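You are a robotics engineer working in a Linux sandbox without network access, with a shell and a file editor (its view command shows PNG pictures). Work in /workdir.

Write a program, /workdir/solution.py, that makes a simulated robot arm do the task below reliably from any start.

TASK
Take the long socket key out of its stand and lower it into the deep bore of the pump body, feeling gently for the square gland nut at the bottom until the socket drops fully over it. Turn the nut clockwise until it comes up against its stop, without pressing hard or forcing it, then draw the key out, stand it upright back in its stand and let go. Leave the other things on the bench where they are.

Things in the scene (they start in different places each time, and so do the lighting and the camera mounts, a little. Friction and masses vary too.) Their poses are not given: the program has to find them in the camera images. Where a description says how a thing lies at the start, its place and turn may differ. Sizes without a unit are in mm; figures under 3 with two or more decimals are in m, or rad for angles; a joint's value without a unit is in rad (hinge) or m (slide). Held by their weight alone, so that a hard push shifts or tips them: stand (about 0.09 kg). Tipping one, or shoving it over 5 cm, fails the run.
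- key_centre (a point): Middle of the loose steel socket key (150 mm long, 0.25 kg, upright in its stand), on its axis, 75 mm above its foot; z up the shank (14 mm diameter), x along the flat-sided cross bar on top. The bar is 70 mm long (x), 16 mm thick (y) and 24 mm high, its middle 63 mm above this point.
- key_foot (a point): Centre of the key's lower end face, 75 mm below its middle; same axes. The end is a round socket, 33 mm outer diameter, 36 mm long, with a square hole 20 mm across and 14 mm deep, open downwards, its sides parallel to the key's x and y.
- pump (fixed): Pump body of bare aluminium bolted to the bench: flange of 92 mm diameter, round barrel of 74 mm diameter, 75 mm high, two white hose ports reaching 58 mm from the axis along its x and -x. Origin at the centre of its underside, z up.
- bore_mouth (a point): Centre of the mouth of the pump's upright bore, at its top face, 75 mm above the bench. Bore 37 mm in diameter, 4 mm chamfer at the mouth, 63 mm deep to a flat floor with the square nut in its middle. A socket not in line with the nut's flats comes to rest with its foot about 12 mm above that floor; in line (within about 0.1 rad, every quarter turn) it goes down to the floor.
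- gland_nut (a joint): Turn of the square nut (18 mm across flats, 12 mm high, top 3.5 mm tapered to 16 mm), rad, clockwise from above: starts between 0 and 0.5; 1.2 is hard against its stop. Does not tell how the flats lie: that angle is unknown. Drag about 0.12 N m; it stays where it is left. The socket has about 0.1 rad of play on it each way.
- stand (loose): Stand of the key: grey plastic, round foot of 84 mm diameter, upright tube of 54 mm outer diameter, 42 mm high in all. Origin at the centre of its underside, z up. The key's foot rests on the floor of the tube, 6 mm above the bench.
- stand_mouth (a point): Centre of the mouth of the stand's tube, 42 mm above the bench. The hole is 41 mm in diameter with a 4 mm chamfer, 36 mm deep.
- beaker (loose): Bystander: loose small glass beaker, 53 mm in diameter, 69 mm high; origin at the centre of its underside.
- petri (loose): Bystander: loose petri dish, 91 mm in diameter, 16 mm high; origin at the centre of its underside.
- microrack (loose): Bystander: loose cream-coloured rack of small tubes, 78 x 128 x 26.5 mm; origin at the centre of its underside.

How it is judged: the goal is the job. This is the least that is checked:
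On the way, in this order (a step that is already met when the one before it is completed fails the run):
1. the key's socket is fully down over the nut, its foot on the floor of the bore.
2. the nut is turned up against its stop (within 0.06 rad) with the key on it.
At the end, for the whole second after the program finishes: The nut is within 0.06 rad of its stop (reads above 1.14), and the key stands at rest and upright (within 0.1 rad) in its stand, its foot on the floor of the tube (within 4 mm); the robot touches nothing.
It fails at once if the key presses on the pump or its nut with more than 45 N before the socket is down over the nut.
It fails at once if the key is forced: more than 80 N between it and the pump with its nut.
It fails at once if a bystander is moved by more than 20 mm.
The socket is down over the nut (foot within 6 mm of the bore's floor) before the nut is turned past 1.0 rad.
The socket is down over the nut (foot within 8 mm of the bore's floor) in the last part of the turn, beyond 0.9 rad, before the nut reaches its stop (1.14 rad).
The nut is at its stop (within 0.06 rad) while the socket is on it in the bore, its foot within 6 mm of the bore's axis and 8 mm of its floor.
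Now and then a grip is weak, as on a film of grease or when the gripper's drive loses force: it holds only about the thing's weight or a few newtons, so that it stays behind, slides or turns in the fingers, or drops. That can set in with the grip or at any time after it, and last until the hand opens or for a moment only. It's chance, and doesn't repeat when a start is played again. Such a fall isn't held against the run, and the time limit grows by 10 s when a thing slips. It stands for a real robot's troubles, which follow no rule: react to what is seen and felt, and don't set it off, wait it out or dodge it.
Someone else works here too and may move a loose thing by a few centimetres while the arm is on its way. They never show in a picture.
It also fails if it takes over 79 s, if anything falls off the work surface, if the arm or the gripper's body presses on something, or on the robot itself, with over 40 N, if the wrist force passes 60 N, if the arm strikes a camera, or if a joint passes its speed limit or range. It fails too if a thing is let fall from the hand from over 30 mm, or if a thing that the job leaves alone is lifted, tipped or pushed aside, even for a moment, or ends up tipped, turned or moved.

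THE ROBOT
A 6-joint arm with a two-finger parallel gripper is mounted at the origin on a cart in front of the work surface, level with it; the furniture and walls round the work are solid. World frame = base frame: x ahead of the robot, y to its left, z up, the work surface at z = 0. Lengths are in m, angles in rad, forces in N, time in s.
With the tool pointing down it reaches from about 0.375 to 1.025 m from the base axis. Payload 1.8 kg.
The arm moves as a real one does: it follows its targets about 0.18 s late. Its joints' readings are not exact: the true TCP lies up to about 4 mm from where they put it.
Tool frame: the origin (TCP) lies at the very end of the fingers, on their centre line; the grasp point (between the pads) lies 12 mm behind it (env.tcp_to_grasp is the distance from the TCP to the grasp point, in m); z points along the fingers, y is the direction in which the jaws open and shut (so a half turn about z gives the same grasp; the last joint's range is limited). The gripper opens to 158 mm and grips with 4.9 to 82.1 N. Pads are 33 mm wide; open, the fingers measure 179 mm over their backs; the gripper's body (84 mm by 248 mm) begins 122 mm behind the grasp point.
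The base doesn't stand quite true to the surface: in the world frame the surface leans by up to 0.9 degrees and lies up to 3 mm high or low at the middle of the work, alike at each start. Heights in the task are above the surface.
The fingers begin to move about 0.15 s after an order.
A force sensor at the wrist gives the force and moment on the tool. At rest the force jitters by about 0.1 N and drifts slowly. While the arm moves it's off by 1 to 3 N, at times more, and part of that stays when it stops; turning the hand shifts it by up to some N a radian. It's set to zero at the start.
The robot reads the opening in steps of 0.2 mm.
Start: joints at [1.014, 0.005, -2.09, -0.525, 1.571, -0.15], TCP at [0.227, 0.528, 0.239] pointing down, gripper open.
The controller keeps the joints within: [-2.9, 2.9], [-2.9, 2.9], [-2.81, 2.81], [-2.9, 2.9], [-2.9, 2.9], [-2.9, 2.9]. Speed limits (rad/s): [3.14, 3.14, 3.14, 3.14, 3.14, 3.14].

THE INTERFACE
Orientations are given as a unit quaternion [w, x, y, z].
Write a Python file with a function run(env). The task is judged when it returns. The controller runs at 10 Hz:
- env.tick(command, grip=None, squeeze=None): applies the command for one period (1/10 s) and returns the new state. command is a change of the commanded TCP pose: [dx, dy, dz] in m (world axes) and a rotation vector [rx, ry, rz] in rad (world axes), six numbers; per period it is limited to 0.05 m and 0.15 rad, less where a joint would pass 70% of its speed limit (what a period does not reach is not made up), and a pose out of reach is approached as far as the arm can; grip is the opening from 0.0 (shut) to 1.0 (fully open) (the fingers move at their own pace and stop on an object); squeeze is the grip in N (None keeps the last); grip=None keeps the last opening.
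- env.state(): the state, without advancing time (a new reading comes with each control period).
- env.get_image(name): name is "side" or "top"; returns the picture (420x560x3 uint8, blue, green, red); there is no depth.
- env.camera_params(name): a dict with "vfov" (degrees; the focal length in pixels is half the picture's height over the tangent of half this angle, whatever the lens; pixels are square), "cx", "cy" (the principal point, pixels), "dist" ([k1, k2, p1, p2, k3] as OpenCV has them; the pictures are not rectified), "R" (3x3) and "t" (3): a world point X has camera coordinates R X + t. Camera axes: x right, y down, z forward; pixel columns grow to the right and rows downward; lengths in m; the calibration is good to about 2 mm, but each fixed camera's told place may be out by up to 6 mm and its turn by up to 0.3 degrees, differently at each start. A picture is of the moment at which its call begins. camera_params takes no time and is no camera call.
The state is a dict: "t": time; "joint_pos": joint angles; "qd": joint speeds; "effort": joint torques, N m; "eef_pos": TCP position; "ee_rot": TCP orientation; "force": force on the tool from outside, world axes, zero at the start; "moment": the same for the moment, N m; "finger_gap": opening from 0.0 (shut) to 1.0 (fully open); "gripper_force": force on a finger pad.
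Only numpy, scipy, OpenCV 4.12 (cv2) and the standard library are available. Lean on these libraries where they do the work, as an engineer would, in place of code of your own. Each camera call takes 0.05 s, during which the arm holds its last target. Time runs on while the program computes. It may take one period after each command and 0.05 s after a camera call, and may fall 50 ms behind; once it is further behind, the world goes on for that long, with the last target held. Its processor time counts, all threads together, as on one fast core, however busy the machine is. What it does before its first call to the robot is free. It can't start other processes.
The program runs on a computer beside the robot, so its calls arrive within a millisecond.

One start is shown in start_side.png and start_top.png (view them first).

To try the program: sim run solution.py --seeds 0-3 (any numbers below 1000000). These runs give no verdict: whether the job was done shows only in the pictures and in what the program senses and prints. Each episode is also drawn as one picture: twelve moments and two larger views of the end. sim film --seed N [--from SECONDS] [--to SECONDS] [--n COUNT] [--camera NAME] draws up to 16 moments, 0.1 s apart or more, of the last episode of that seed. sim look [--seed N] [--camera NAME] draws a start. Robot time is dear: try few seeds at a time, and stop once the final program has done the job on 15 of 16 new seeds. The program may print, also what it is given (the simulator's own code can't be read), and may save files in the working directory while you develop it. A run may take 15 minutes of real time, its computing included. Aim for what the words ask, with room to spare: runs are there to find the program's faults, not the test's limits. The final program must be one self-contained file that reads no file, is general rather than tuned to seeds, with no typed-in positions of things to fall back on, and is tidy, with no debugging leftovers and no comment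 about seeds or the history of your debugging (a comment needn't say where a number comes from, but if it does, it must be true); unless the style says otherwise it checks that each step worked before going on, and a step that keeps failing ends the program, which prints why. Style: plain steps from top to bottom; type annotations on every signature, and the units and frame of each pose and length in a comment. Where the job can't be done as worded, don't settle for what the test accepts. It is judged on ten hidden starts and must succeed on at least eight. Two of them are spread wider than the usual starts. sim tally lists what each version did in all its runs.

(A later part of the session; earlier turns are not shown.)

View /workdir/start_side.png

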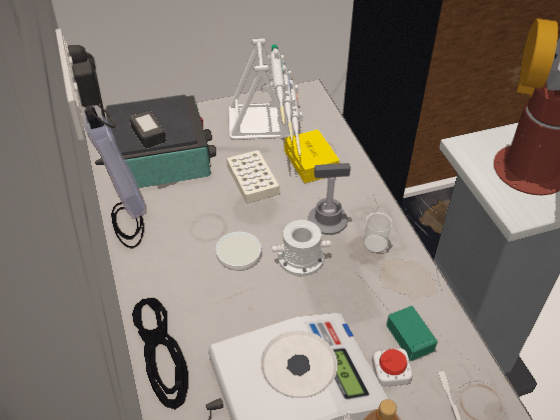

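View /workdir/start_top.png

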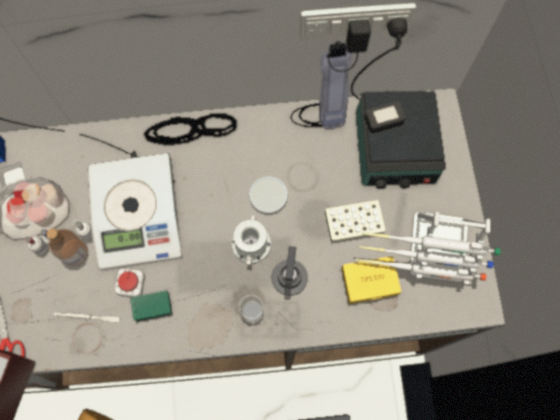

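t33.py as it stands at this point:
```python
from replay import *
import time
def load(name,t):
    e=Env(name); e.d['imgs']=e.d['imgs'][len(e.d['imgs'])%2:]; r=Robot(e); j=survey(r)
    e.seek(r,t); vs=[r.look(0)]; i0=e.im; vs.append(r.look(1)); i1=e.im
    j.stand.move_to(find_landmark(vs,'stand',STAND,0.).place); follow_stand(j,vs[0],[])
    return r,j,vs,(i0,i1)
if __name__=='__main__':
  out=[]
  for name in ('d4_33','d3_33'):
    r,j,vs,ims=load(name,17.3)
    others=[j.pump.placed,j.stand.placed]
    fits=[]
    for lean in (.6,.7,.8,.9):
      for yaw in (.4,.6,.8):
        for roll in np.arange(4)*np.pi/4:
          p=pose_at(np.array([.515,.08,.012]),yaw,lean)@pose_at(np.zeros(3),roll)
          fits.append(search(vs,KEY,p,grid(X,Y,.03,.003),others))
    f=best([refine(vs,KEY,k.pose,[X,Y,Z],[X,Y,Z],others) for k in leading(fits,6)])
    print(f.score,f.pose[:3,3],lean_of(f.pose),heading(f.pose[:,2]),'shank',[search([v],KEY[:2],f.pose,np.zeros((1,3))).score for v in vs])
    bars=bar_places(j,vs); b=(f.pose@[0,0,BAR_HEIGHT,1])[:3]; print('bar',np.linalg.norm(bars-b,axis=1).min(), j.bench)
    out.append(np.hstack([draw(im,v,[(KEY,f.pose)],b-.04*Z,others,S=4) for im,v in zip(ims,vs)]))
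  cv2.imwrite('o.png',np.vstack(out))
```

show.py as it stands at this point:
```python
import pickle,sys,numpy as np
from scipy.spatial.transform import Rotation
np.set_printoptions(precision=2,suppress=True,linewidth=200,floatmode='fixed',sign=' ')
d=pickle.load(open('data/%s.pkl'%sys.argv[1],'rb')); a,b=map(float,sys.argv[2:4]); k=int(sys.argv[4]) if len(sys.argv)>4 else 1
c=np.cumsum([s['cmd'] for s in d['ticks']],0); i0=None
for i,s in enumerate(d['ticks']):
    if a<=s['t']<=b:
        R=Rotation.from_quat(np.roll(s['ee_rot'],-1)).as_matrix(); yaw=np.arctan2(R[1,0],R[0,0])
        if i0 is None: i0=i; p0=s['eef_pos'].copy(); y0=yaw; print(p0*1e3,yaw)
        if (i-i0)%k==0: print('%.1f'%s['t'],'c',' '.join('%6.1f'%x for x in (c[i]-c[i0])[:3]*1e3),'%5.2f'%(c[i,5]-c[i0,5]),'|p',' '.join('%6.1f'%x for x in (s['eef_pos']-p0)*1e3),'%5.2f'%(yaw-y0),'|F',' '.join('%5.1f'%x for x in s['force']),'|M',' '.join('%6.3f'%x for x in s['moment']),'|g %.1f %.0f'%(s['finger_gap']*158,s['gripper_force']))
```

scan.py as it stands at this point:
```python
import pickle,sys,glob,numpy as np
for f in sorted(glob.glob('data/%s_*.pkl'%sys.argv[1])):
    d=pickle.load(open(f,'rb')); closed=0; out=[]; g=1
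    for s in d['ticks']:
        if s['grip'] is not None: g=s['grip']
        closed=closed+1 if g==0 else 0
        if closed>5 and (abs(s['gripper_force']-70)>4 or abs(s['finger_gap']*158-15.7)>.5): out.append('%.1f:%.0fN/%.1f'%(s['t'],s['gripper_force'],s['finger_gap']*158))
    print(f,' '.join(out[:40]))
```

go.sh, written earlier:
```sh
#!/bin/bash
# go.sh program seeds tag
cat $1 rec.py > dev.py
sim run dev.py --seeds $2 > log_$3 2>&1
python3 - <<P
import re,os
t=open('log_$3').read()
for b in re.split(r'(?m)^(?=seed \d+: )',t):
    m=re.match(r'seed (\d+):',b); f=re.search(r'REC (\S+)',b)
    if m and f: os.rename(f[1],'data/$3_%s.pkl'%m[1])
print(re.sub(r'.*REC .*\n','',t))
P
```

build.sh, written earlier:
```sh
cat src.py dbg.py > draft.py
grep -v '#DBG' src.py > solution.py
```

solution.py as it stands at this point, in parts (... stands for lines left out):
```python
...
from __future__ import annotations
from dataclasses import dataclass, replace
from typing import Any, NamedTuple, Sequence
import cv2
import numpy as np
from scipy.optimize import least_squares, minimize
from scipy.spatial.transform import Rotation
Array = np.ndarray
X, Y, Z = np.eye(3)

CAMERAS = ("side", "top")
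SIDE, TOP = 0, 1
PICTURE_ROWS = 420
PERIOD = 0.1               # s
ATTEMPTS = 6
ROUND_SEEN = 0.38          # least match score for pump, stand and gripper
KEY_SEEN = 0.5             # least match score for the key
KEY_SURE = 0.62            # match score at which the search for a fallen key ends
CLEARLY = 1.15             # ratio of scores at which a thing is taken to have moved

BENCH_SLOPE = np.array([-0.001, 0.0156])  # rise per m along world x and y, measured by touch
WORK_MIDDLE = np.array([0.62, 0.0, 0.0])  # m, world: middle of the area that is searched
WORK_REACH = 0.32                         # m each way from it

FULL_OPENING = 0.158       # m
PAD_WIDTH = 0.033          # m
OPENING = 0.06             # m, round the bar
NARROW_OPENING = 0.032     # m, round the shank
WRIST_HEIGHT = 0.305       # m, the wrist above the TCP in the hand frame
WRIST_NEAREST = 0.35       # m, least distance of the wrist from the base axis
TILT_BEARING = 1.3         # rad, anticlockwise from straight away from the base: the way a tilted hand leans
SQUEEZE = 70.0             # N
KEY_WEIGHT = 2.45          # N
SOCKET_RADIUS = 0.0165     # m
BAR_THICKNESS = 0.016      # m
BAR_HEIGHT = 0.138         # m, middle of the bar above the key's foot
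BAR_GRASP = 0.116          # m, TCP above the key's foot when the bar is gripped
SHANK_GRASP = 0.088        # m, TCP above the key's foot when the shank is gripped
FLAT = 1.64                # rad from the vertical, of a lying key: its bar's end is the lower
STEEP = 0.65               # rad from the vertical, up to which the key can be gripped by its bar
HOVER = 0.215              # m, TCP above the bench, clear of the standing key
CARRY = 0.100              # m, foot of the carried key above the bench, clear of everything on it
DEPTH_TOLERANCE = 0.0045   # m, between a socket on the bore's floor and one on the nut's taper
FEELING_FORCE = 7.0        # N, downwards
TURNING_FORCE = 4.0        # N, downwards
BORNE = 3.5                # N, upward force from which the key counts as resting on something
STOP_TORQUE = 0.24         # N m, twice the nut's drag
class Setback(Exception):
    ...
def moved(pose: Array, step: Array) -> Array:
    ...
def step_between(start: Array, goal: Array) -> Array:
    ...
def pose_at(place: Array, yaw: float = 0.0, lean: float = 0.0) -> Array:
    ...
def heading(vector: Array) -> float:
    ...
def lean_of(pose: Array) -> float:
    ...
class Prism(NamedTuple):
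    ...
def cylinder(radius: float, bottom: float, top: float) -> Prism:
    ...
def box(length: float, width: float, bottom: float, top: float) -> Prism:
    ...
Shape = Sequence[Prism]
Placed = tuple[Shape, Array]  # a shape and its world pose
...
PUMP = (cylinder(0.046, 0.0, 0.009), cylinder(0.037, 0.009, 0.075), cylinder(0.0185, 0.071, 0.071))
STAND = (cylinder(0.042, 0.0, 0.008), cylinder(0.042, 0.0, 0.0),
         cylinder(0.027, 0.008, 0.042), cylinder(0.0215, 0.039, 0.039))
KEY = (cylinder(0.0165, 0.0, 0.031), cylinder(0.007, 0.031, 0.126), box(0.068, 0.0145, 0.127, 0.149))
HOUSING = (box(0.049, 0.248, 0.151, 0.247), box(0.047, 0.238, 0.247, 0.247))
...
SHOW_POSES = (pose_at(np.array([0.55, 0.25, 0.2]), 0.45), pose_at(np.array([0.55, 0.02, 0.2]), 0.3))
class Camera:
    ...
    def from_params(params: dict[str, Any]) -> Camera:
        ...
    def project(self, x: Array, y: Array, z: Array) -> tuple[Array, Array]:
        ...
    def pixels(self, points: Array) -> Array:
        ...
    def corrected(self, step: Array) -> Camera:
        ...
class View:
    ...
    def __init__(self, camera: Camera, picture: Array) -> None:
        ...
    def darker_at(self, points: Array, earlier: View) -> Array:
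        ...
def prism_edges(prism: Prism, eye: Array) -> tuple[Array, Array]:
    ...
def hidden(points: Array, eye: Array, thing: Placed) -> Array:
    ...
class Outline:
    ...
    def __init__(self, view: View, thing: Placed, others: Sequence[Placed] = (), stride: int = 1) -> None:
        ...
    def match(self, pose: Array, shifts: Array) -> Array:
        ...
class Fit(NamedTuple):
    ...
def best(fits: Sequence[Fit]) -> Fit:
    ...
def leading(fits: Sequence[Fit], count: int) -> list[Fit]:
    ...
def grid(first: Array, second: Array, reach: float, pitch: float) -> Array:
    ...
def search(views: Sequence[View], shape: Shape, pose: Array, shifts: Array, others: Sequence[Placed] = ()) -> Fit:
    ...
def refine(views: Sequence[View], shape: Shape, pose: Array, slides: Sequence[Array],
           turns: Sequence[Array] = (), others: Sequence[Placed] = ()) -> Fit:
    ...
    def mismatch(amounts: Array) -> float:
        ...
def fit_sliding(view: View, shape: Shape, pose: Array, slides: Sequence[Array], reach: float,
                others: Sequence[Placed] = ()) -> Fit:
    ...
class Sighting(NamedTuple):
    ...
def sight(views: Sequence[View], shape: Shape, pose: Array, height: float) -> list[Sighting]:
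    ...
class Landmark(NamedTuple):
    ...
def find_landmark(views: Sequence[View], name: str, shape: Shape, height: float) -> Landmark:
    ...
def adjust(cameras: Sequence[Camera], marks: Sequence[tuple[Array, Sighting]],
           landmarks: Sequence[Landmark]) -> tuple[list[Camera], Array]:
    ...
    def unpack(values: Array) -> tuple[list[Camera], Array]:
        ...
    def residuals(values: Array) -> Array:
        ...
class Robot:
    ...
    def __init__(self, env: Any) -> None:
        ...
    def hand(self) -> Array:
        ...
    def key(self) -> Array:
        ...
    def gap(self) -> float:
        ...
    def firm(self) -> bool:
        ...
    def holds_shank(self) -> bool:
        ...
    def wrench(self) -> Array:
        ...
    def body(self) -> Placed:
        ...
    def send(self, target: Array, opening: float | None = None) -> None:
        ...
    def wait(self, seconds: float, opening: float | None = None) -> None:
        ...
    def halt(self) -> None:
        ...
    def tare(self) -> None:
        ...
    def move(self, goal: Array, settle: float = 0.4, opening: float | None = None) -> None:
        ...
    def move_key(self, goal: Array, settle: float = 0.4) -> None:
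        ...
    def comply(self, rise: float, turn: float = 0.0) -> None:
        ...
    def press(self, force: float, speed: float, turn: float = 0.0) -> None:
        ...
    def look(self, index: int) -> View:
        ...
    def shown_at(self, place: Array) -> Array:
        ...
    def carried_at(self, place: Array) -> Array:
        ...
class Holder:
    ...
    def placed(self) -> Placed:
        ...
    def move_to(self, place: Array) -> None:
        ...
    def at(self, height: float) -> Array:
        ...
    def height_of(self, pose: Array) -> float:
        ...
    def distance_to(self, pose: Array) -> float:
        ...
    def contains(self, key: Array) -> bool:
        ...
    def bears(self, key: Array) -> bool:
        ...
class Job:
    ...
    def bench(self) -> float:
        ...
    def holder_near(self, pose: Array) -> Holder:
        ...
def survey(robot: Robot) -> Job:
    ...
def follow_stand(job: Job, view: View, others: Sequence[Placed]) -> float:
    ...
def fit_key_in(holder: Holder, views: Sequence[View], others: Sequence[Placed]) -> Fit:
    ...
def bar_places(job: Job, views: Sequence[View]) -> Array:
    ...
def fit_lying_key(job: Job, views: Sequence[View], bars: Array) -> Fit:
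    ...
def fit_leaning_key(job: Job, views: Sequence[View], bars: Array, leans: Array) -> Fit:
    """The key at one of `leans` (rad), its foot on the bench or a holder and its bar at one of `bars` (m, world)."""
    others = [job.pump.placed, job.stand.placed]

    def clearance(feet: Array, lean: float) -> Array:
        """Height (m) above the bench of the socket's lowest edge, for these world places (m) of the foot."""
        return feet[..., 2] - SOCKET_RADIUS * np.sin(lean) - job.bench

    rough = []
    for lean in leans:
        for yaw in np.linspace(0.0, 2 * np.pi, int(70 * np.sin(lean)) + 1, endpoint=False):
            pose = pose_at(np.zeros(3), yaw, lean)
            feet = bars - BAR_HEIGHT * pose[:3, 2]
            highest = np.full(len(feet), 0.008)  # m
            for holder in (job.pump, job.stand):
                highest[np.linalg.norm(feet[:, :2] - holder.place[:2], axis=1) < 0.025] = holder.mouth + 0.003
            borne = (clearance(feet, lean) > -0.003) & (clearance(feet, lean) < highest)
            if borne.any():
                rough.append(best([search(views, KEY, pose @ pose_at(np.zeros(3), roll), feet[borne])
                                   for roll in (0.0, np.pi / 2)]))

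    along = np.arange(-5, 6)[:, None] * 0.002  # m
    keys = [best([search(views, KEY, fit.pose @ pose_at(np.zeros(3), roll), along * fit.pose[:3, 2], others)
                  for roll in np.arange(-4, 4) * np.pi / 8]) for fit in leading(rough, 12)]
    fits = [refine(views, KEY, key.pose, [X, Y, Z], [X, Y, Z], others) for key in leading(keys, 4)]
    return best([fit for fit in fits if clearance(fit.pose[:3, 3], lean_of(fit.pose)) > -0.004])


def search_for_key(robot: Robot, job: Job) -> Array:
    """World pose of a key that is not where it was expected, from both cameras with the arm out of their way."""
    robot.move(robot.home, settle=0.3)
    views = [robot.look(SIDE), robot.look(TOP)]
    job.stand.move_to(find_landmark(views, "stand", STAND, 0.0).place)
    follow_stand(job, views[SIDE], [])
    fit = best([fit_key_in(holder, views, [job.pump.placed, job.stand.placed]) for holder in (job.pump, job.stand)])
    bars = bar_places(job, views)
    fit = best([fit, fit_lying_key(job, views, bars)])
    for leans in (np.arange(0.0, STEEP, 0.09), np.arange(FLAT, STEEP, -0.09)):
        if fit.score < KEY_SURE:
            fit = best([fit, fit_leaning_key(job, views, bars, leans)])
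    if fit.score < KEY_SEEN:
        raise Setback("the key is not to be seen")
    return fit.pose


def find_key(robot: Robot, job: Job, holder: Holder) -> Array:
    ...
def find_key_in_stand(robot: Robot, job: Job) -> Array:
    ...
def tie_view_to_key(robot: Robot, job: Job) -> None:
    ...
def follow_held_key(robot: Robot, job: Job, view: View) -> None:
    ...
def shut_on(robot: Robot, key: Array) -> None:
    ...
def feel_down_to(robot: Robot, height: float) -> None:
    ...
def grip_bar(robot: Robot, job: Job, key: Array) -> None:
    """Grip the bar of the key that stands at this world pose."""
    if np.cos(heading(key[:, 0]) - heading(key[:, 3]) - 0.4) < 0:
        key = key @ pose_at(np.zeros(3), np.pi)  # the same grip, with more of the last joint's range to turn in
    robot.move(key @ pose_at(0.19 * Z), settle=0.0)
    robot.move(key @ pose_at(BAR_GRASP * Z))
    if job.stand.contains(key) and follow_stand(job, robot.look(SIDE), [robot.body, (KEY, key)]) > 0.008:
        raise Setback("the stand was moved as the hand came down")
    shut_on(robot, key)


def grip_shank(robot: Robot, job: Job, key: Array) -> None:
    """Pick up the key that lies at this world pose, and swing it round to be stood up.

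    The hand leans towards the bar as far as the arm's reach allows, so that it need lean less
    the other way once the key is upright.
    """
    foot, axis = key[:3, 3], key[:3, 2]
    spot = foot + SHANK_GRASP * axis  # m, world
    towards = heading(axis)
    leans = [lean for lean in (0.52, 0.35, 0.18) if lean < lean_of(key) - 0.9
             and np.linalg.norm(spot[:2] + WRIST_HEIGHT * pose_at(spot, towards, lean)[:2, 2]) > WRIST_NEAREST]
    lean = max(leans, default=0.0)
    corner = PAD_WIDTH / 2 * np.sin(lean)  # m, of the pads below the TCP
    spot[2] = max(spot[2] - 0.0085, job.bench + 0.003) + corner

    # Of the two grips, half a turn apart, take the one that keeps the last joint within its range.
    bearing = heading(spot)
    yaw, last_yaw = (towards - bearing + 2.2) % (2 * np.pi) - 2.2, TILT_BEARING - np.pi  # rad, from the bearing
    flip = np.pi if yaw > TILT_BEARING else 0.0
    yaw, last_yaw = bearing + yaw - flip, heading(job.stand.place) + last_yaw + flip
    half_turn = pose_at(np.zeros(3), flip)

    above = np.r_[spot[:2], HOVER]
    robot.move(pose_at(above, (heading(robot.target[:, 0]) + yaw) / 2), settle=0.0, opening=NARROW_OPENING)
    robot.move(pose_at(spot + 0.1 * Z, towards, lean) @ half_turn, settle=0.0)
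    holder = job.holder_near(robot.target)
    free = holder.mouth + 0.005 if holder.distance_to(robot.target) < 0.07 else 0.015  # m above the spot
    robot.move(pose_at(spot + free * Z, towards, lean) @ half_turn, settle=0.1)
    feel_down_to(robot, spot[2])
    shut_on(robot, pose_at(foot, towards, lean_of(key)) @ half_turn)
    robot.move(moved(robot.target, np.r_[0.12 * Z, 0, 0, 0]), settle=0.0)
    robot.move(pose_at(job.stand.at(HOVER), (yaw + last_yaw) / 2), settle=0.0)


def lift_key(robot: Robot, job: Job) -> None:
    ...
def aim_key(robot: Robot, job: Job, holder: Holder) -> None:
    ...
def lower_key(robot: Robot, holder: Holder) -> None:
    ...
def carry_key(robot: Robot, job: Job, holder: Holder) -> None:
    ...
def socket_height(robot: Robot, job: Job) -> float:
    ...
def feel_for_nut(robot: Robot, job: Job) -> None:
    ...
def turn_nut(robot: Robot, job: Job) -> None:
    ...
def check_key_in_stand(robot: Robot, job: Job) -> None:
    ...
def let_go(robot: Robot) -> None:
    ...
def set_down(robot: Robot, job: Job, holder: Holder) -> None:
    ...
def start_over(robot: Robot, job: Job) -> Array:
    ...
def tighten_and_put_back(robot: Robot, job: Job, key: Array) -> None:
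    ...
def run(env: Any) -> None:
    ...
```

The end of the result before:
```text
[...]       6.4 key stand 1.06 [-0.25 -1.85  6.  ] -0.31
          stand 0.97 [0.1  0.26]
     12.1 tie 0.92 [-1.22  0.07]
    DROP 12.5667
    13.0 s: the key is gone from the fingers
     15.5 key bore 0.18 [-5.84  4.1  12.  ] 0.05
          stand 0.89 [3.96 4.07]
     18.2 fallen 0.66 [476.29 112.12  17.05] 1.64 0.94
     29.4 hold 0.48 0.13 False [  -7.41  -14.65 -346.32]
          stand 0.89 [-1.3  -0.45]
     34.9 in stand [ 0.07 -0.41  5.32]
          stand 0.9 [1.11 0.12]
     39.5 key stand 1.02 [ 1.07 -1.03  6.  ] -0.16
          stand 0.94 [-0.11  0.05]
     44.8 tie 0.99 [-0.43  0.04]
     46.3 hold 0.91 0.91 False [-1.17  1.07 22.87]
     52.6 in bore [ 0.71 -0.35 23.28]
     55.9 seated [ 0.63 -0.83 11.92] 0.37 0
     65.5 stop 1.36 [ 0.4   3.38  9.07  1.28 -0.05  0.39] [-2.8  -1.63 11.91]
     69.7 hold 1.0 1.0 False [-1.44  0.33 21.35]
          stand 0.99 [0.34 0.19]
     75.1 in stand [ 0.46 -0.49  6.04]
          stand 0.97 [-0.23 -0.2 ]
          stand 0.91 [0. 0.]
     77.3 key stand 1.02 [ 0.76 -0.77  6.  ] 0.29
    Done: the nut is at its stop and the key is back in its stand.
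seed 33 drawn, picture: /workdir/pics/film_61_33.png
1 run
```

```bash
cd /workdir && cat > t36.py <<'E'
from t33 import *
out=[]
for name,t in (('d5_33',29.2),('d4_30',32.0)):
    d=pickle.load(open('data/%s.pkl'%name,'rb'))
    n,st,im=min((x for x in d['imgs'] if x[0]=='top'),key=lambda x:abs(x[1]['t']-t))
    uv=Camera.from_params(d['p']['top']).pixels(st['eef_pos']).astype(int)
    out.append(cv2.resize(im[uv[1]-60:uv[1]+60,uv[0]-70:uv[0]+50],None,fx=4,fy=4,interpolation=cv2.INTER_CUBIC))
cv2.imwrite('o.png',np.hstack(out))
E
python3 t36.py
```

View /workdir/o.png

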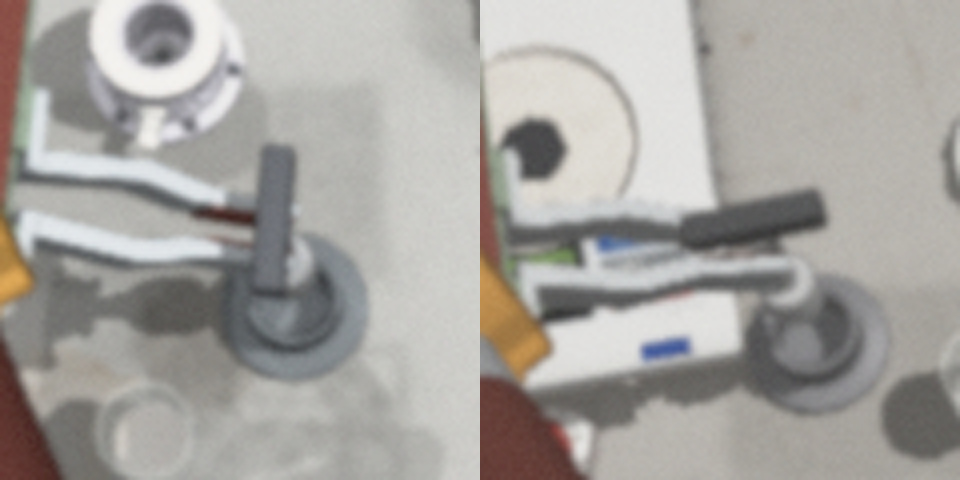

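```bash
cd /workdir && python3 - <<'E'
exec(open('ed.py').read())
rep("    shut_on(robot, pose_at(foot, towards, lean_of(key)) @ half_turn)\n","    shut_on(robot, key)\n")
rep('''    foot, axis = key[:3, 3], key[:3, 2]
    spot = foot + SHANK_GRASP * axis  # m, world
    towards = heading(axis)
''','''    spot = key[:3, 3] + SHANK_GRASP * key[:3, 2]  # m, world
    towards = heading(key[:, 2])  # rad, world
''')
save()
E
sh build.sh; awk 'length>120' solution.py; sed -n '/^def shut_on/,/^def lift_key/p' solution.py
(cat draft.py; echo 'DROP_AT=1;DROP_SPREAD=7'; cat inject.py) > drop.py
./go.sh drop.py 31 d6 | grep -v '\[\['
```

```text
def shut_on(robot: Robot, key: Array) -> None:
    """Shut the fingers on the key at this world pose; the pads bring it to the middle between them."""
    robot.tare()
    for _ in range(2):
        robot.wait(0.6, opening=0.0)
        if robot.firm and robot.gap > BAR_THICKNESS - 0.004:
            robot.held, robot.slipped = np.linalg.inv(robot.hand) @ key, False
            robot.held[1, 3] = 0.0
            return
        robot.wait(0.5, NARROW_OPENING)
    raise Setback("the grip on the key is not firm")


def feel_down_to(robot: Robot, height: float) -> None:
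    """Lower the empty hand slowly until the TCP is at this world z (m), or a finger touches something just above it."""
    robot.tare()
    before = robot.wrench[2]
    while robot.wrench[2] - before < BORNE:
        drop = min(0.02 * PERIOD, robot.target[2, 3] - height)  # m
        if drop < 1e-6:
            robot.wait(0.2)
            return
        robot.send(moved(robot.target, np.r_[-drop * Z, 0, 0, 0]))
    robot.move(moved(robot.hand, np.r_[0.002 * Z, 0, 0, 0]), settle=0.2)
    if robot.hand[2, 3] > height + 0.010:
        raise Setback("something keeps the fingers from the fallen key")


def grip_bar(robot: Robot, job: Job, key: Array) -> None:
    """Grip the bar of the key that stands at this world pose."""
    if np.cos(heading(key[:, 0]) - heading(key[:, 3]) - 0.4) < 0:
        key = key @ pose_at(np.zeros(3), np.pi)  # the same grip, with more of the last joint's range to turn in
    robot.move(key @ pose_at(0.19 * Z), settle=0.0)
    robot.move(key @ pose_at(BAR_GRASP * Z))
    if job.stand.contains(key) and follow_stand(job, robot.look(SIDE), [robot.body, (KEY, key)]) > 0.008:
        raise Setback("the stand was moved as the hand came down")
    shut_on(robot, key)


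def grip_shank(robot: Robot, job: Job, key: Array) -> None:
    """Pick up the key that lies at this world pose, and swing it round to be stood up.

    The hand leans towards the bar as far as the arm's reach allows, so that it need lean less
    the other way once the key is upright.
    """
    spot = key[:3, 3] + SHANK_GRASP * key[:3, 2]  # m, world
    towards = heading(key[:, 2])  # rad, world
    leans = [lean for lean in (0.52, 0.35, 0.18) if lean < lean_of(key) - 0.9
             and np.linalg.norm(spot[:2] + WRIST_HEIGHT * pose_at(spot, towards, lean)[:2, 2]) > WRIST_NEAREST]
    lean = max(leans, default=0.0)
    corner = PAD_WIDTH / 2 * np.sin(lean)  # m, of the pads below the TCP
    spot[2] = max(spot[2] - 0.0085, job.bench + 0.003) + corner

    # Of the two grips, half a turn apart, take the one that keeps the last joint within its range.
    bearing = heading(spot)
    yaw, last_yaw = (towards - bearing + 2.2) % (2 * np.pi) - 2.2, TILT_BEARING - np.pi  # rad, from the bearing
    flip = np.pi if yaw > TILT_BEARING else 0.0
    yaw, last_yaw = bearing + yaw - flip, heading(job.stand.place) + last_yaw + flip
    half_turn = pose_at(np.zeros(3), flip)

    above = np.r_[spot[:2], HOVER]
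    robot.move(pose_at(above, (heading(robot.target[:, 0]) + yaw) / 2), settle=0.0, opening=NARROW_OPENING)
    robot.move(pose_at(spot + 0.1 * Z, towards, lean) @ half_turn, settle=0.0)
    holder = job.holder_near(robot.target)
    free = holder.mouth + 0.005 if holder.distance_to(robot.target) < 0.07 else 0.015  # m above the spot
    robot.move(pose_at(spot + free * Z, towards, lean) @ half_turn, settle=0.1)
    feel_down_to(robot, spot[2])
    shut_on(robot, key)
    robot.move(moved(robot.target, np.r_[0.12 * Z, 0, 0, 0]), settle=0.0)
    robot.move(pose_at(job.stand.at(HOVER), (yaw + last_yaw) / 2), settle=0.0)


def lift_key(robot: Robot, job: Job) -> None:
seed 31: stopped at 79.00 s: out of time (79.0 s, 6.35 s of it while the program computed)
  peaks (forces smoothed over 0.04 s; joint_speed as a share of its limit): {'wrist_N': 8.92, 'joint_speed': 0.41}
  printed:
      5.0 survey 4 [468.06 199.89   1.86] [610.46  56.64  -0.52]
          stand 0.94 [ 0.32 -0.21]
      6.3 key stand 1.01 [-0.01 -1.4   6.  ] -0.02
          stand 0.89 [-0.04 -0.05]
     11.8 tie 0.93 [-0.97  0.14]
    DROP 12.5667
    13.0 s: the key is gone from the fingers
     15.5 key bore 0.18 [ 2.9   1.69 12.  ] -1.4
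          stand 1.08 [3.32 4.54]
          1993 174 [0.3, 0.45, 0.45, 0.38, 0.39, 0.61, 0.38, 0.32, 0.46, 0.34, 0.4, 0.36] [(0.81, 0.01, -0.0057), (0.83, 0.02, -0.0058), (0.51, 0.34, 0.0091), (0.83, 0.02, -0.0055)]
          1993 691 [0.36, 0.42, 0.21, 0.23, 0.19, 0.35, 0.25, 0.2, 0.2, 0.31, 0.27, 0.2] [(0.51, 0.73, 0.0223), (0.46, 0.88, 0.0158), (0.4, 0.74, 0.0209), (0.42, 0.9, 0.0204)]
     17.6 fallen 0.51 [483.24 233.33  22.34] 0.73 -1.27
     29.9 regrip 0.0 0.0
     31.0 regrip 0.0 0.0
    31.5 s: the grip on the key is not firm
     34.9 key bore 0.19 [ 3.93 -0.26 12.  ] -1.06
          stand 1.08 [3.32 4.54]
          1750 174 [0.55, 0.37, 0.42, 0.43, 0.43, 0.43, 0.42, 0.42, 0.51, 0.33, 0.42, 0.34] [(0.91, 0.04, 0.0002), (0.61, 0.21, 0.0034), (0.45, 0.45, 0.0068), (0.83, 0.04, -0.0004)]
     37.0 fallen 0.91 [513.55 151.54   0.23] 0.04 0.78
     42.6 regrip 0.02 23.38
     43.7 regrip 0.02 42.08
    44.2 s: the grip on the key is not firm
     46.6 key bore 0.21 [ 3.44  2.01 12.  ] -1.06
          stand 1.08 [3.34 4.63]
          1795 174 [0.57, 0.36, 0.44, 0.4, 0.39, 0.41, 0.41, 0.34, 0.43, 0.37, 0.48, 0.33] [(0.92, 0.03, 0.0004), (0.77, 0.01, 0.0034), (0.85, 0.02, 0.0005), (0.47, 0.45, 0.0069)]
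     48.7 fallen 0.92 [515.74 148.87   0.39] 0.03 0.74
     58.2 hold 0.96 0.96 False [ 0.8   0.58 -6.64]
          stand 1.01 [0.15 0.07]
     63.6 in stand [ 0.66 -0.48  5.44]
          stand 0.91 [ 0.15 -0.36]
     65.7 key stand 0.99 [1.92 0.87 6.  ] 0.45
          stand 0.95 [-0.12 -0.21]
     70.5 tie 0.93 [ 0.14 -0.09]
     72.2 hold 0.7 0.7 False [-0.8   0.58 12.04]
     78.2 in bore [ 0.54 -0.17 23.85]
seed 31 drawn, picture: /workdir/pics/film_62_31.png
1 run
```

```bash
cd /workdir && python3 show.py d6_31 41.5 45 1 | cut -c1-6,75-; python3 scan.py e | head -30; python3 scan.py g | head
```

```text
[ 516.
41.6 c-0.6  -0.5 |M -0.022 -0.032  0.014 |g 60.1 0
41.7 c-0.3   0.1 |M -0.005 -0.044  0.008 |g 60.1 0
41.8 c-0.4  -0.2 |M  0.001 -0.026  0.002 |g 60.1 0
41.9 c-0.5  -0.2 |M -0.006 -0.038  0.003 |g 60.1 0
42.0 c-0.2  -0.2 |M -0.013 -0.039  0.010 |g 60.1 0
42.1 c-0.3   0.0 |M -0.005 -0.035  0.005 |g 60.1 0
42.2 c-0.4   0.1 |M -0.008 -0.026 -0.006 |g 53.6 0
42.3 c-0.4  -0.0 |M -0.001 -0.034  0.006 |g 27.6 0
42.4 c-0.1   0.6 |M -0.020 -0.045  0.006 |g 15.7 70
42.5 c-0.6  -0.2 |M -0.074 -0.086 -0.003 |g 15.7 70
42.6 c-0.2  -0.4 |M  0.202 -0.011  0.001 |g 15.9 23
42.7 c-0.1   0.1 |M  0.158  0.008 -0.001 |g 15.9 23
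42.8 c-0.7  -0.2 |M -0.044 -0.032 -0.006 |g 22.4 0
42.9 c-0.6  -0.1 |M -0.010 -0.036  0.011 |g 30.9 0
43.0 c-0.7  -0.1 |M  0.002 -0.037  0.011 |g 31.8 0
43.1 c-0.7  -0.3 |M -0.014 -0.045  0.005 |g 32.1 0
43.2 c-0.6  -0.3 |M -0.001 -0.024  0.004 |g 32.1 0
43.3 c-0.5  -0.3 |M -0.003 -0.033  0.007 |g 25.6 0
43.4 c-0.9   0.6 |M -0.046 -0.023  0.006 |g 15.7 70
43.5 c-0.7  -0.1 |M -0.039 -0.039  0.020 |g 15.7 70
43.6 c 0.1  -0.0 |M  0.175  0.012 -0.011 |g 15.7 43
43.7 c-0.0   0.2 |M  0.160  0.017  0.008 |g 15.7 42
43.8 c-0.2   0.1 |M  0.178  0.023 -0.003 |g 15.7 42
43.9 c-0.8  -0.2 |M -0.044 -0.051  0.008 |g 22.2 0
44.0 c-0.1  -0.3 |M  0.015 -0.039  0.000 |g 30.7 0
44.1 c-0.6  -0.3 |M -0.011 -0.048 -0.002 |g 31.8 0
44.2 c-0.6  -0.2 |M -0.016 -0.053  0.004 |g 32.1 0
44.3 c-0.3  -0.4 |M  0.016 -0.038 -0.001 |g 32.1 0
44.4 c-0.5  -0.2 |M -0.023 -0.036  0.001 |g 32.1 0
44.5 c-0.2  -0.1 |M -0.007 -0.049  0.007 |g 38.6 0
44.6 c-0.4  -0.5 |M -0.021 -0.040  0.010 |g 56.5 0
44.7 c-0.5  -0.2 |M  0.005 -0.044 -0.002 |g 59.6 0
44.8 c-0.5  -0.3 |M  0.005 -0.038  0.001 |g 59.9 0
44.9 c-0.1  -0.1 |M  0.046 -0.163  0.007 |g 60.1 0
45.0 c 0.0  -2.8 |M  0.034  0.074  0.012 |g 60.1 0
data/e_20.pkl 
data/e_21.pkl 
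data/e_22.pkl 8.6:66N/15.7 8.7:58N/15.7 8.8:57N/15.7
data/e_23.pkl 
data/e_24.pkl 
data/e_25.pkl 
data/e_26.pkl 
data/e_27.pkl 
data/g_30.pkl 23.5:73N/12.6 23.6:73N/12.6 23.7:72N/12.6 23.8:70N/12.6 23.9:70N/12.6 24.0:70N/12.6 24.1:70N/12.6 24.2:70N/12.6 24.3:70N/12.6 24.4:70N/12.6 24.5:70N/12.6 24.6:70N/12.6 24.7:70N/12.6 24.8:70N/12.6 24.9:70N/12.6 25.0:70N/12.6 25.1:70N/12.6 25.2:70N/12.6 25.3:70N/12.6 25.4:70N/12.6 25.5:70N/12.6 25.6:70N/12.6 25.7:70N/12.6 25.8:70N/12.6 25.9:70N/12.6 26.0:70N/12.6 26.1:70N/12.6 26.2:70N/12.6 26.3:70N/12.6 26.4:70N/12.6 26.5:70N/12.6 26.6:70N/12.6 26.7:70N/12.6 26.8:70N/12.6 26.9:70N/12.6 27.0:70N/12.6 27.1:70N/12.6 27.2:70N/12.6 27.3:70N/12.6 27.4:70N/12.6
data/g_31.pkl 23.4:70N/12.6 23.5:70N/12.6 23.6:70N/12.6 23.7:70N/12.6 23.8:70N/12.6 23.9:70N/12.6 24.0:70N/12.6 24.1:70N/12.6 24.2:70N/12.6 24.3:70N/12.6 24.4:70N/12.6 24.5:70N/12.6 24.6:70N/12.6 24.7:70N/12.6 24.8:70N/12.6 24.9:70N/12.6 25.0:70N/12.6 25.1:70N/12.6 25.2:70N/12.6 25.3:70N/12.6 25.4:70N/12.6 25.5:70N/12.6 25.6:70N/12.6 25.7:70N/12.6 25.8:70N/12.6 25.9:70N/12.6 26.0:70N/12.6 26.1:70N/12.6 26.2:70N/12.6 26.3:70N/12.6 26.4:70N/12.6 26.5:70N/12.6 26.6:70N/12.6 26.7:70N/12.6 26.8:70N/12.6 26.9:70N/12.6 27.0:70N/12.6 27.1:70N/12.6 27.2:70N/12.6 27.3:70N/12.6
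data/g_32.pkl 23.2:25N/13.2 23.3:25N/13.2 35.5:70N/12.8 35.6:70N/12.8 35.7:70N/12.8 35.8:70N/12.8 35.9:70N/12.8 36.0:70N/12.8 36.1:70N/12.8 36.2:70N/12.8 36.3:70N/12.8 36.4:70N/12.8 36.5:70N/12.8 36.6:70N/12.8 36.7:70N/12.8 36.8:70N/12.8 36.9:70N/12.8 37.0:70N/12.8 37.1:70N/12.8 37.2:70N/12.8 37.3:70N/12.8 37.4:70N/12.8 37.5:70N/12.8 37.6:70N/12.8 37.7:70N/12.8 37.8:70N/12.8 37.9:70N/12.8 38.0:70N/12.8 38.1:70N/12.8 38.2:70N/12.8 38.3:70N/12.8 38.4:70N/12.8 38.5:70N/12.8 38.6:70N/12.8 38.7:70N/12.8 38.8:70N/12.8 38.9:70N/12.8 39.0:70N/12.8 39.1:70N/12.8 39.2:70N/12.8
data/g_33.pkl 23.6:67N/13.7 23.7:67N/13.7 23.8:67N/13.7 23.9:67N/13.7 24.0:67N/13.7 24.1:67N/13.7 24.2:67N/13.7 24.3:0N/8.7 24.4:0N/1.1 24.5:0N/0.4
```

```bash
cd /workdir && python3 - <<'E'
exec(open('ed.py').read())
rep('''    return best([fit for fit in fits if clearance(fit.pose[:3, 3], lean_of(fit.pose)) > -0.004])
''','''    sunk = [max(0.0, -clearance(fit.pose[:3, 3], lean_of(fit.pose))) for fit in fits]  # m into the bench
    return best([Fit(fit.score, moved(fit.pose, np.r_[depth * Z, 0, 0, 0]))
                 for fit, depth in zip(fits, sunk) if depth < 0.008])
''')
rep('''    if fit.score < KEY_SEEN:
        raise Setback("the key is not to be seen")''','''    if fit.score < FALLEN_SEEN:
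        raise Setback("the key is not to be seen")''')
rep('''KEY_SEEN = 0.5             # least match score for the key
''','''KEY_SEEN = 0.5             # least match score for the key where it is expected
FALLEN_SEEN = 0.55         # least match score for the key anywhere else
''')
save()
E
sh build.sh; awk 'length>120' solution.py; python3 -m pyflakes solution.py 2>&1 | head; grep -n -i 'dbg\|seed' solution.py
cat > t37.py <<'E'
from t33 import *
for name,t in (('d6_31',17.3),('d4_33',17.3)):
    r,j,vs,ims=load(name,t); bars=bar_places(j,vs)
    f=fit_leaning_key(j,vs,bars,np.arange(0.0, STEEP, 0.09)); print(f.score,f.pose[:3,3]*1e3,lean_of(f.pose))
E
python3 t37.py | grep -v '\[\['
sim run solution.py --seeds 100-103
```

```text
  5.0 survey 4 [468.06 199.89   1.86] [610.46  56.64  -0.52]
      stand 1.08 [2.24 4.69]
      1989 174 [0.32, 0.45, 0.45, 0.38, 0.39, 0.61, 0.38, 0.32, 0.46, 0.34, 0.4, 0.36] [(0.78, 0.03, -0.0031), (0.83, 0.01, -0.0057), (0.82, 0.02, -0.0057), (0.5, 0.34, 0.0085)]
0.8265185356140137 [511.18 151.12   0.92] 0.014853437289153237
  5.0 survey 4 [621.16 119.71  -0.12] [474.31  55.6   -0.97]
      stand 0.8 [2.3  3.49]
      5027 174 [0.5, 0.43, 0.46, 0.25, 0.32, 0.21, 0.33, 0.3, 0.35, 0.26, 0.3, 0.33] [(0.73, 0.75, 0.0095), (0.5, 0.27, 0.0049), (0.57, 0.57, 0.0002), (0.48, 0.59, 0.0119)]
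0.7311524152755737 [512.86  84.75  10.75] 0.7537958665774545
seed 100: ran (43.1 s, 0.1 s of it while the program computed)
  peaks (forces smoothed over 0.04 s; joint_speed as a share of its limit): {'wrist_N': 12.8, 'joint_speed': 0.21}
  printed:
    Done: the nut is at its stop and the key is back in its stand.
seed 101: ran (42.47 s, 0.17 s of it while the program computed)
  peaks (forces smoothed over 0.04 s; joint_speed as a share of its limit): {'wrist_N': 19.73, 'joint_speed': 0.42}
  printed:
    Done: the nut is at its stop and the key is back in its stand.
seed 102: ran (40.17 s, 0.17 s of it while the program computed)
  peaks (forces smoothed over 0.04 s; joint_speed as a share of its limit): {'wrist_N': 15.55, 'joint_speed': 0.27}
  printed:
    Done: the nut is at its stop and the key is back in its stand.
seed 103: ran (44.8 s, 0.2 s of it while the program computed)
  peaks (forces smoothed over 0.04 s; joint_speed as a share of its limit): {'wrist_N': 14.25, 'joint_speed': 0.27}
  printed:
    Done: the nut is at its stop and the key is back in its stand.
seed 100 drawn, picture: /workdir/pics/film_66_100.png
seed 101 drawn, picture: /workdir/pics/film_66_101.png
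seed 102 drawn, picture: /workdir/pics/film_66_102.png
seed 103 drawn, picture: /workdir/pics/film_66_103.png
4 run
```

View /workdir/pics/film_66_101.png

```bash
cd /workdir && sim run solution.py --seeds 104-109 | grep -v drawn
```

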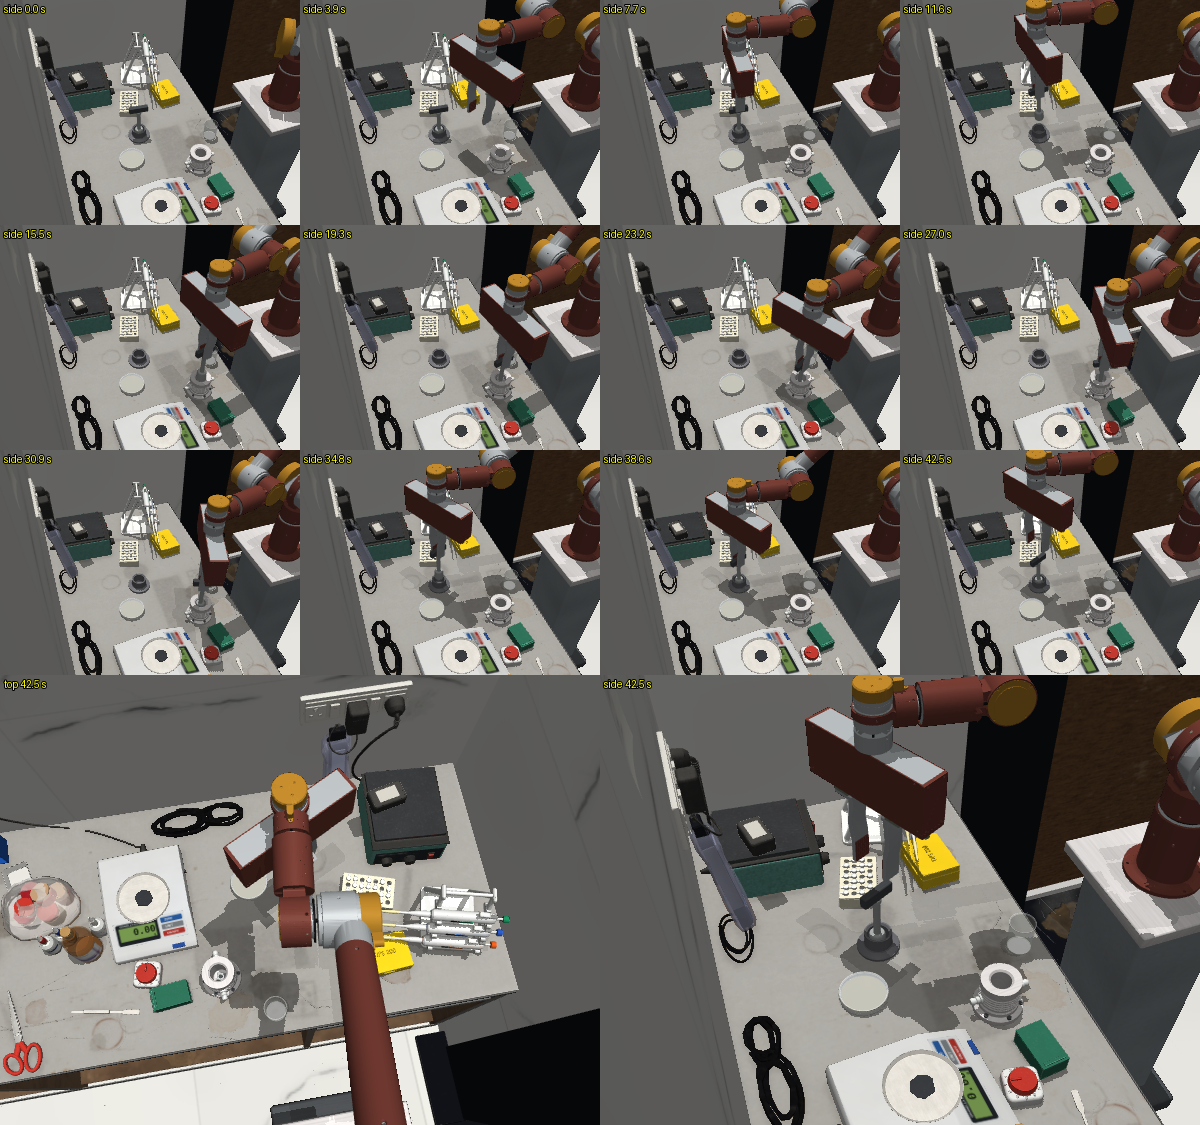

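```text
seed 104: ran (43.99 s, 0.19 s of it while the program computed)
  peaks (forces smoothed over 0.04 s; joint_speed as a share of its limit): {'wrist_N': 14.41, 'joint_speed': 0.2}
  printed:
    Done: the nut is at its stop and the key is back in its stand.
seed 105: ran (43.27 s, 0.37 s of it while the program computed)
  peaks (forces smoothed over 0.04 s; joint_speed as a share of its limit): {'wrist_N': 10.88, 'joint_speed': 0.36}
  printed:
    Done: the nut is at its stop and the key is back in its stand.
seed 106: ran (42.93 s, 0.13 s of it while the program computed)
  peaks (forces smoothed over 0.04 s; joint_speed as a share of its limit): {'wrist_N': 15.2, 'joint_speed': 0.46}
  printed:
    Done: the nut is at its stop and the key is back in its stand.
seed 107: ran (40.97 s, 0.27 s of it while the program computed)
  peaks (forces smoothed over 0.04 s; joint_speed as a share of its limit): {'wrist_N': 12.96, 'joint_speed': 0.36}
  printed:
    Done: the nut is at its stop and the key is back in its stand.
seed 108: ran (42.61 s, 0.11 s of it while the program computed)
  peaks (forces smoothed over 0.04 s; joint_speed as a share of its limit): {'wrist_N': 11.92, 'joint_speed': 0.31}
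  printed:
    Done: the nut is at its stop and the key is back in its stand.
seed 109: ran (44.36 s, 0.16 s of it while the program computed)
  peaks (forces smoothed over 0.04 s; joint_speed as a share of its limit): {'wrist_N': 16.9, 'joint_speed': 0.39}
  printed:
    20.1 s: the key has slipped in the fingers
    Done: the nut is at its stop and the key is back in its stand.
6 run
```

```bash
cd /workdir && sim run solution.py --seeds 110-115 | grep -v drawn; sim tally | tail -8; ls pics | grep '_1[01][0-9].png'
```

```text
seed 110: ran (43.89 s, 0.19 s of it while the program computed)
  peaks (forces smoothed over 0.04 s; joint_speed as a share of its limit): {'wrist_N': 12.45, 'joint_speed': 0.37}
  printed:
    Done: the nut is at its stop and the key is back in its stand.
seed 111: ran (44.42 s, 0.22 s of it while the program computed)
  peaks (forces smoothed over 0.04 s; joint_speed as a share of its limit): {'wrist_N': 14.26, 'joint_speed': 0.36}
  printed:
    Done: the nut is at its stop and the key is back in its stand.
seed 112: ran (41.25 s, 0.25 s of it while the program computed)
  peaks (forces smoothed over 0.04 s; joint_speed as a share of its limit): {'wrist_N': 14.24, 'joint_speed': 0.22}
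  printed:
    Done: the nut is at its stop and the key is back in its stand.
seed 113: ran (45.2 s, 0.2 s of it while the program computed)
  peaks (forces smoothed over 0.04 s; joint_speed as a share of its limit): {'wrist_N': 14.37, 'joint_speed': 0.36}
  printed:
    Done: the nut is at its stop and the key is back in its stand.
seed 114: ran (43.78 s, 0.18 s of it while the program computed)
  peaks (forces smoothed over 0.04 s; joint_speed as a share of its limit): {'wrist_N': 7.21, 'joint_speed': 0.36}
  printed:
    Done: the nut is at its stop and the key is back in its stand.
seed 115: ran (49.1 s, 0.2 s of it while the program computed)
  peaks (forces smoothed over 0.04 s; joint_speed as a share of its limit): {'wrist_N': 15.08, 'joint_speed': 0.34}
  printed:
    18.8 s: the key has slipped in the fingers
    Done: the nut is at its stop and the key is back in its stand.
6 run
version 12, dev.py: 1 runs, on seeds 21; peak wrist force 15 N, highest fall 4 mm, largest shift of a thing to be left alone 0 mm
version 13, dev.py: 1 runs, on seeds 26; peak wrist force 12 N, highest fall 0 mm, largest shift of a thing to be left alone 0 mm
version 14, dev.py: 4 runs, on seeds 30-33; peak wrist force 63 N, highest fall 72 mm, largest shift of a thing to be left alone 6 mm
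version 15, dev.py: 2 runs, on seeds 30,33; peak wrist force 17 N, highest fall 82 mm, largest shift of a thing to be left alone 6 mm
version 16, dev.py: 2 runs, on seeds 30,33; peak wrist force 11 N, highest fall 71 mm, largest shift of a thing to be left alone 4 mm
version 17, dev.py: 1 runs, on seeds 33; peak wrist force 14 N, highest fall 62 mm, largest shift of a thing to be left alone 0 mm
version 18, dev.py: 1 runs, on seeds 31; peak wrist force 9 N, highest fall 60 mm, largest shift of a thing to be left alone 0 mm
version 19, solution.py as it stands: 16 runs, on seeds 100-115; peak wrist force 20 N, highest fall 0 mm, largest shift of a thing to be left alone 0 mm
film_66_100.png
film_66_101.png
film_66_102.png
film_66_103.png
film_72_104.png
film_72_105.png
film_72_106.png
film_72_107.png
film_72_108.png
film_72_109.png
film_78_110.png
film_78_111.png
film_78_112.png
film_78_113.png
film_78_114.png
film_78_115.png
```

```bash
cd /workdir && python3 - <<'E'
import cv2,glob,numpy as np
t=[]
for s in range(100,116):
    im=cv2.imread(glob.glob('pics/film_*_%d.png'%s)[0])[675:,600:][110:400,170:480].copy()
    cv2.putText(im,str(s),(5,20),0,.7,(0,255,255),2); t.append(im)
cv2.imwrite('o.png',np.vstack([np.hstack(t[i:i+4]) for i in range(0,16,4)]))
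E
sim film --seed 109 --from 17 --to 34 --n 16
```

View /workdir/o.png

View /workdir/pics/film_78_115.png

```text
picture: /workdir/pics/part_3_109.png
```

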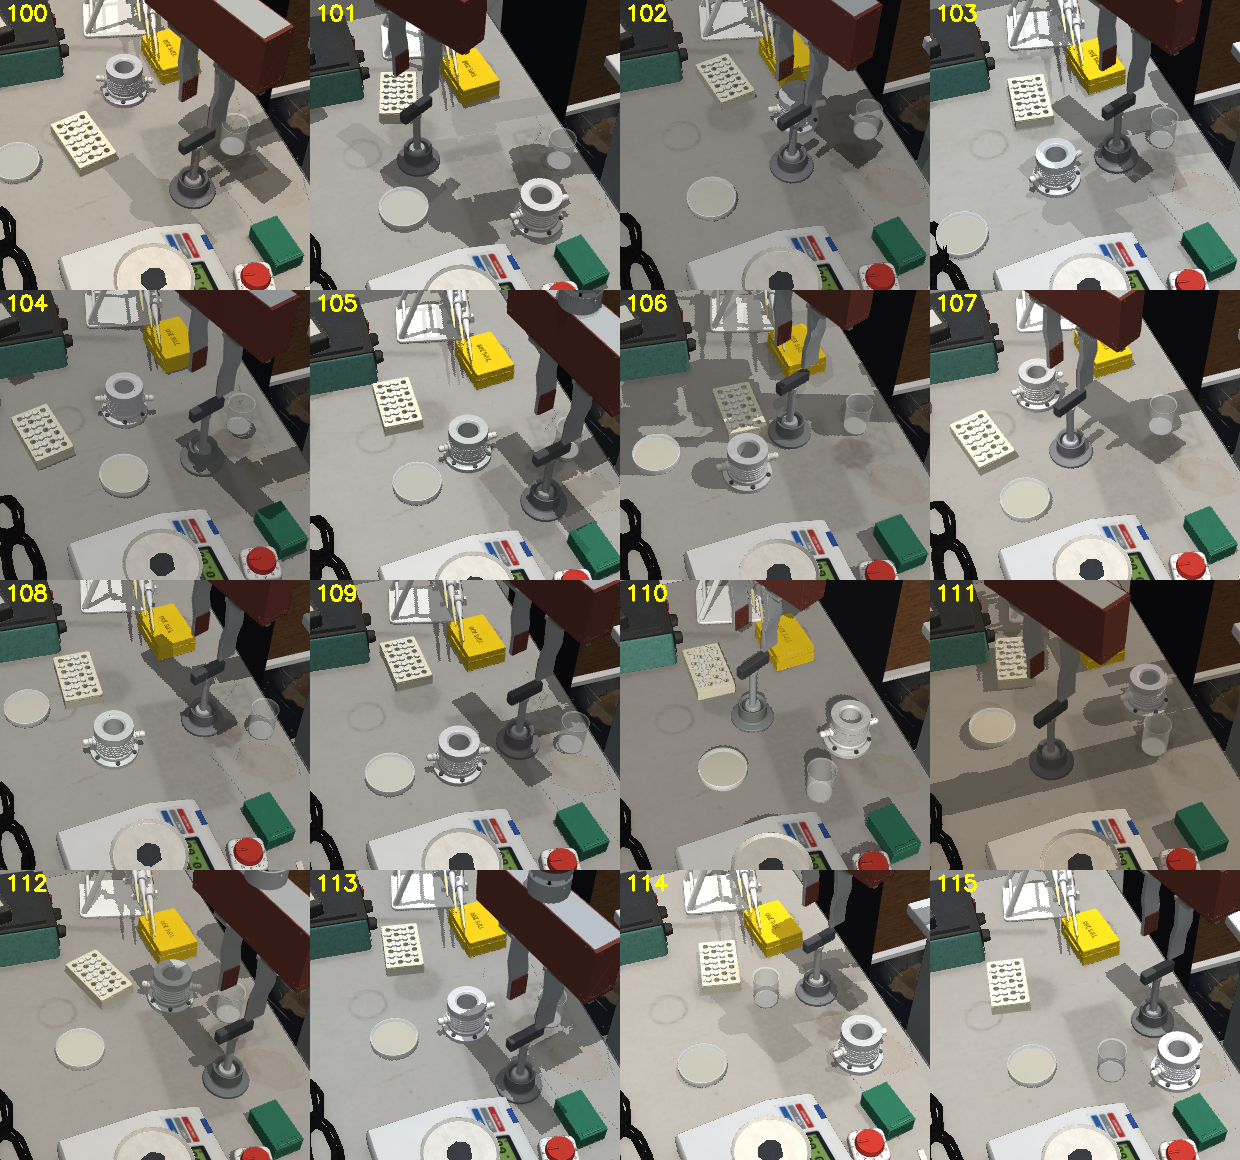

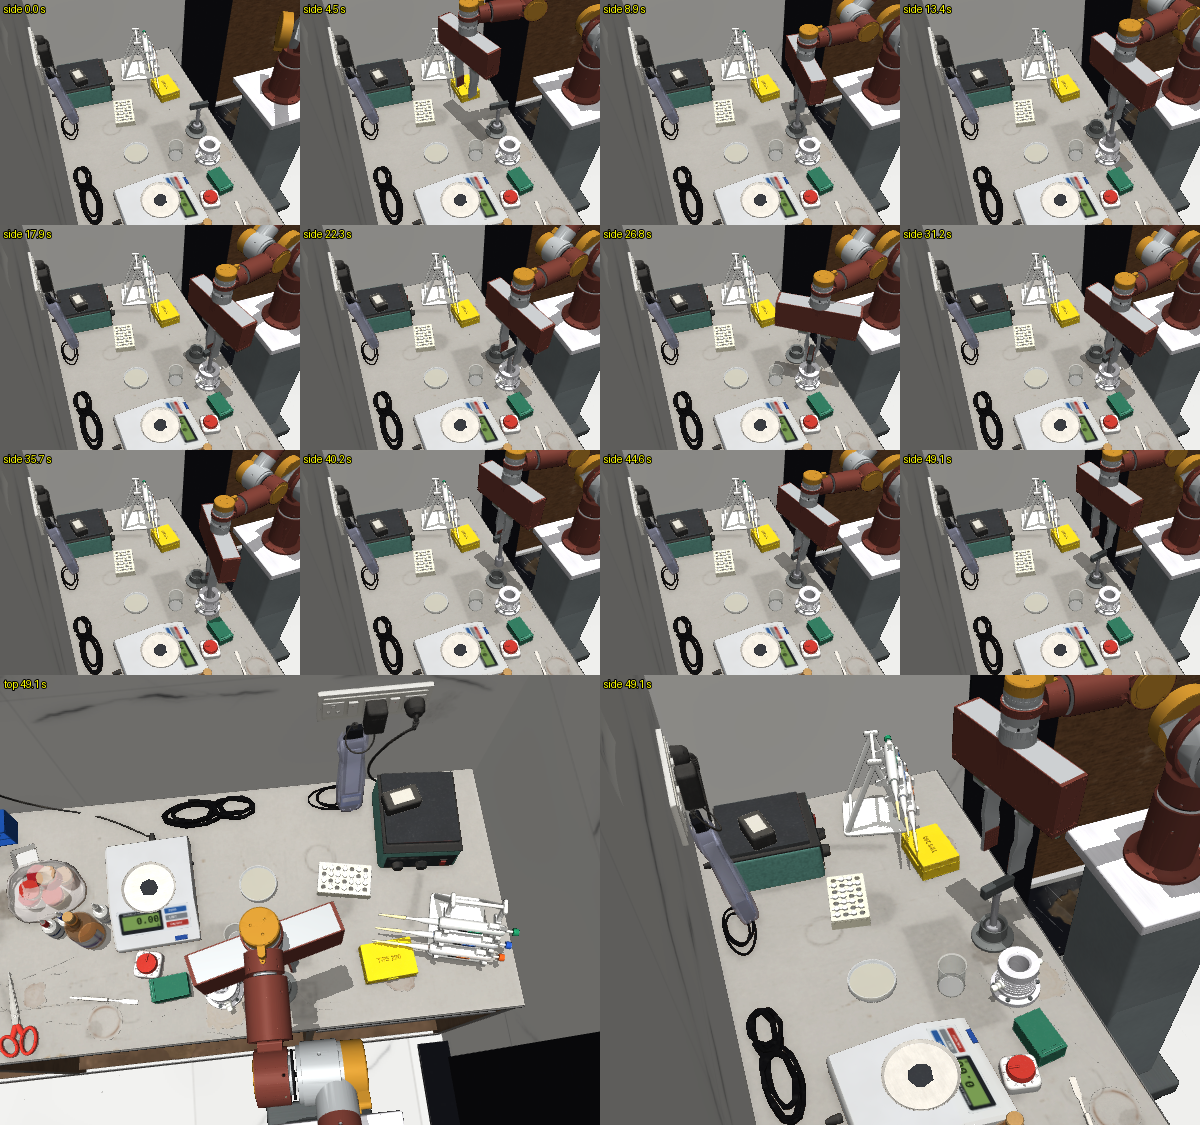

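```bash
cd /workdir && python3 - <<'E'
import ast,re
s=open('solution.py').read(); t=ast.parse(s)
for n in ast.walk(t):
    if isinstance(n,ast.FunctionDef):
        if n.returns is None or any(a.annotation is None and a.arg!='self' for a in n.args.args): print('unannotated',n.name)
        if len(re.findall(r'\b%s\b'%n.name,s))<2: print('single use name',n.name)
for c in set(re.findall(r'(?m)^([A-Z_]+) =',s)):
    if len(re.findall(r'\b%s\b'%c,s))<2: print('unused',c)
print(len(s.splitlines()),'lines; longest',max(map(len,s.splitlines())), re.findall(r'open\(|dbg|seed|pickle',s))
E
sim tally | tail -1
```

```text
single use name run
983 lines; longest 120 []
version 19, solution.py as it stands: 16 runs, on seeds 100-115; peak wrist force 20 N, highest fall 0 mm, largest shift of a thing to be left alone 0 mm
```

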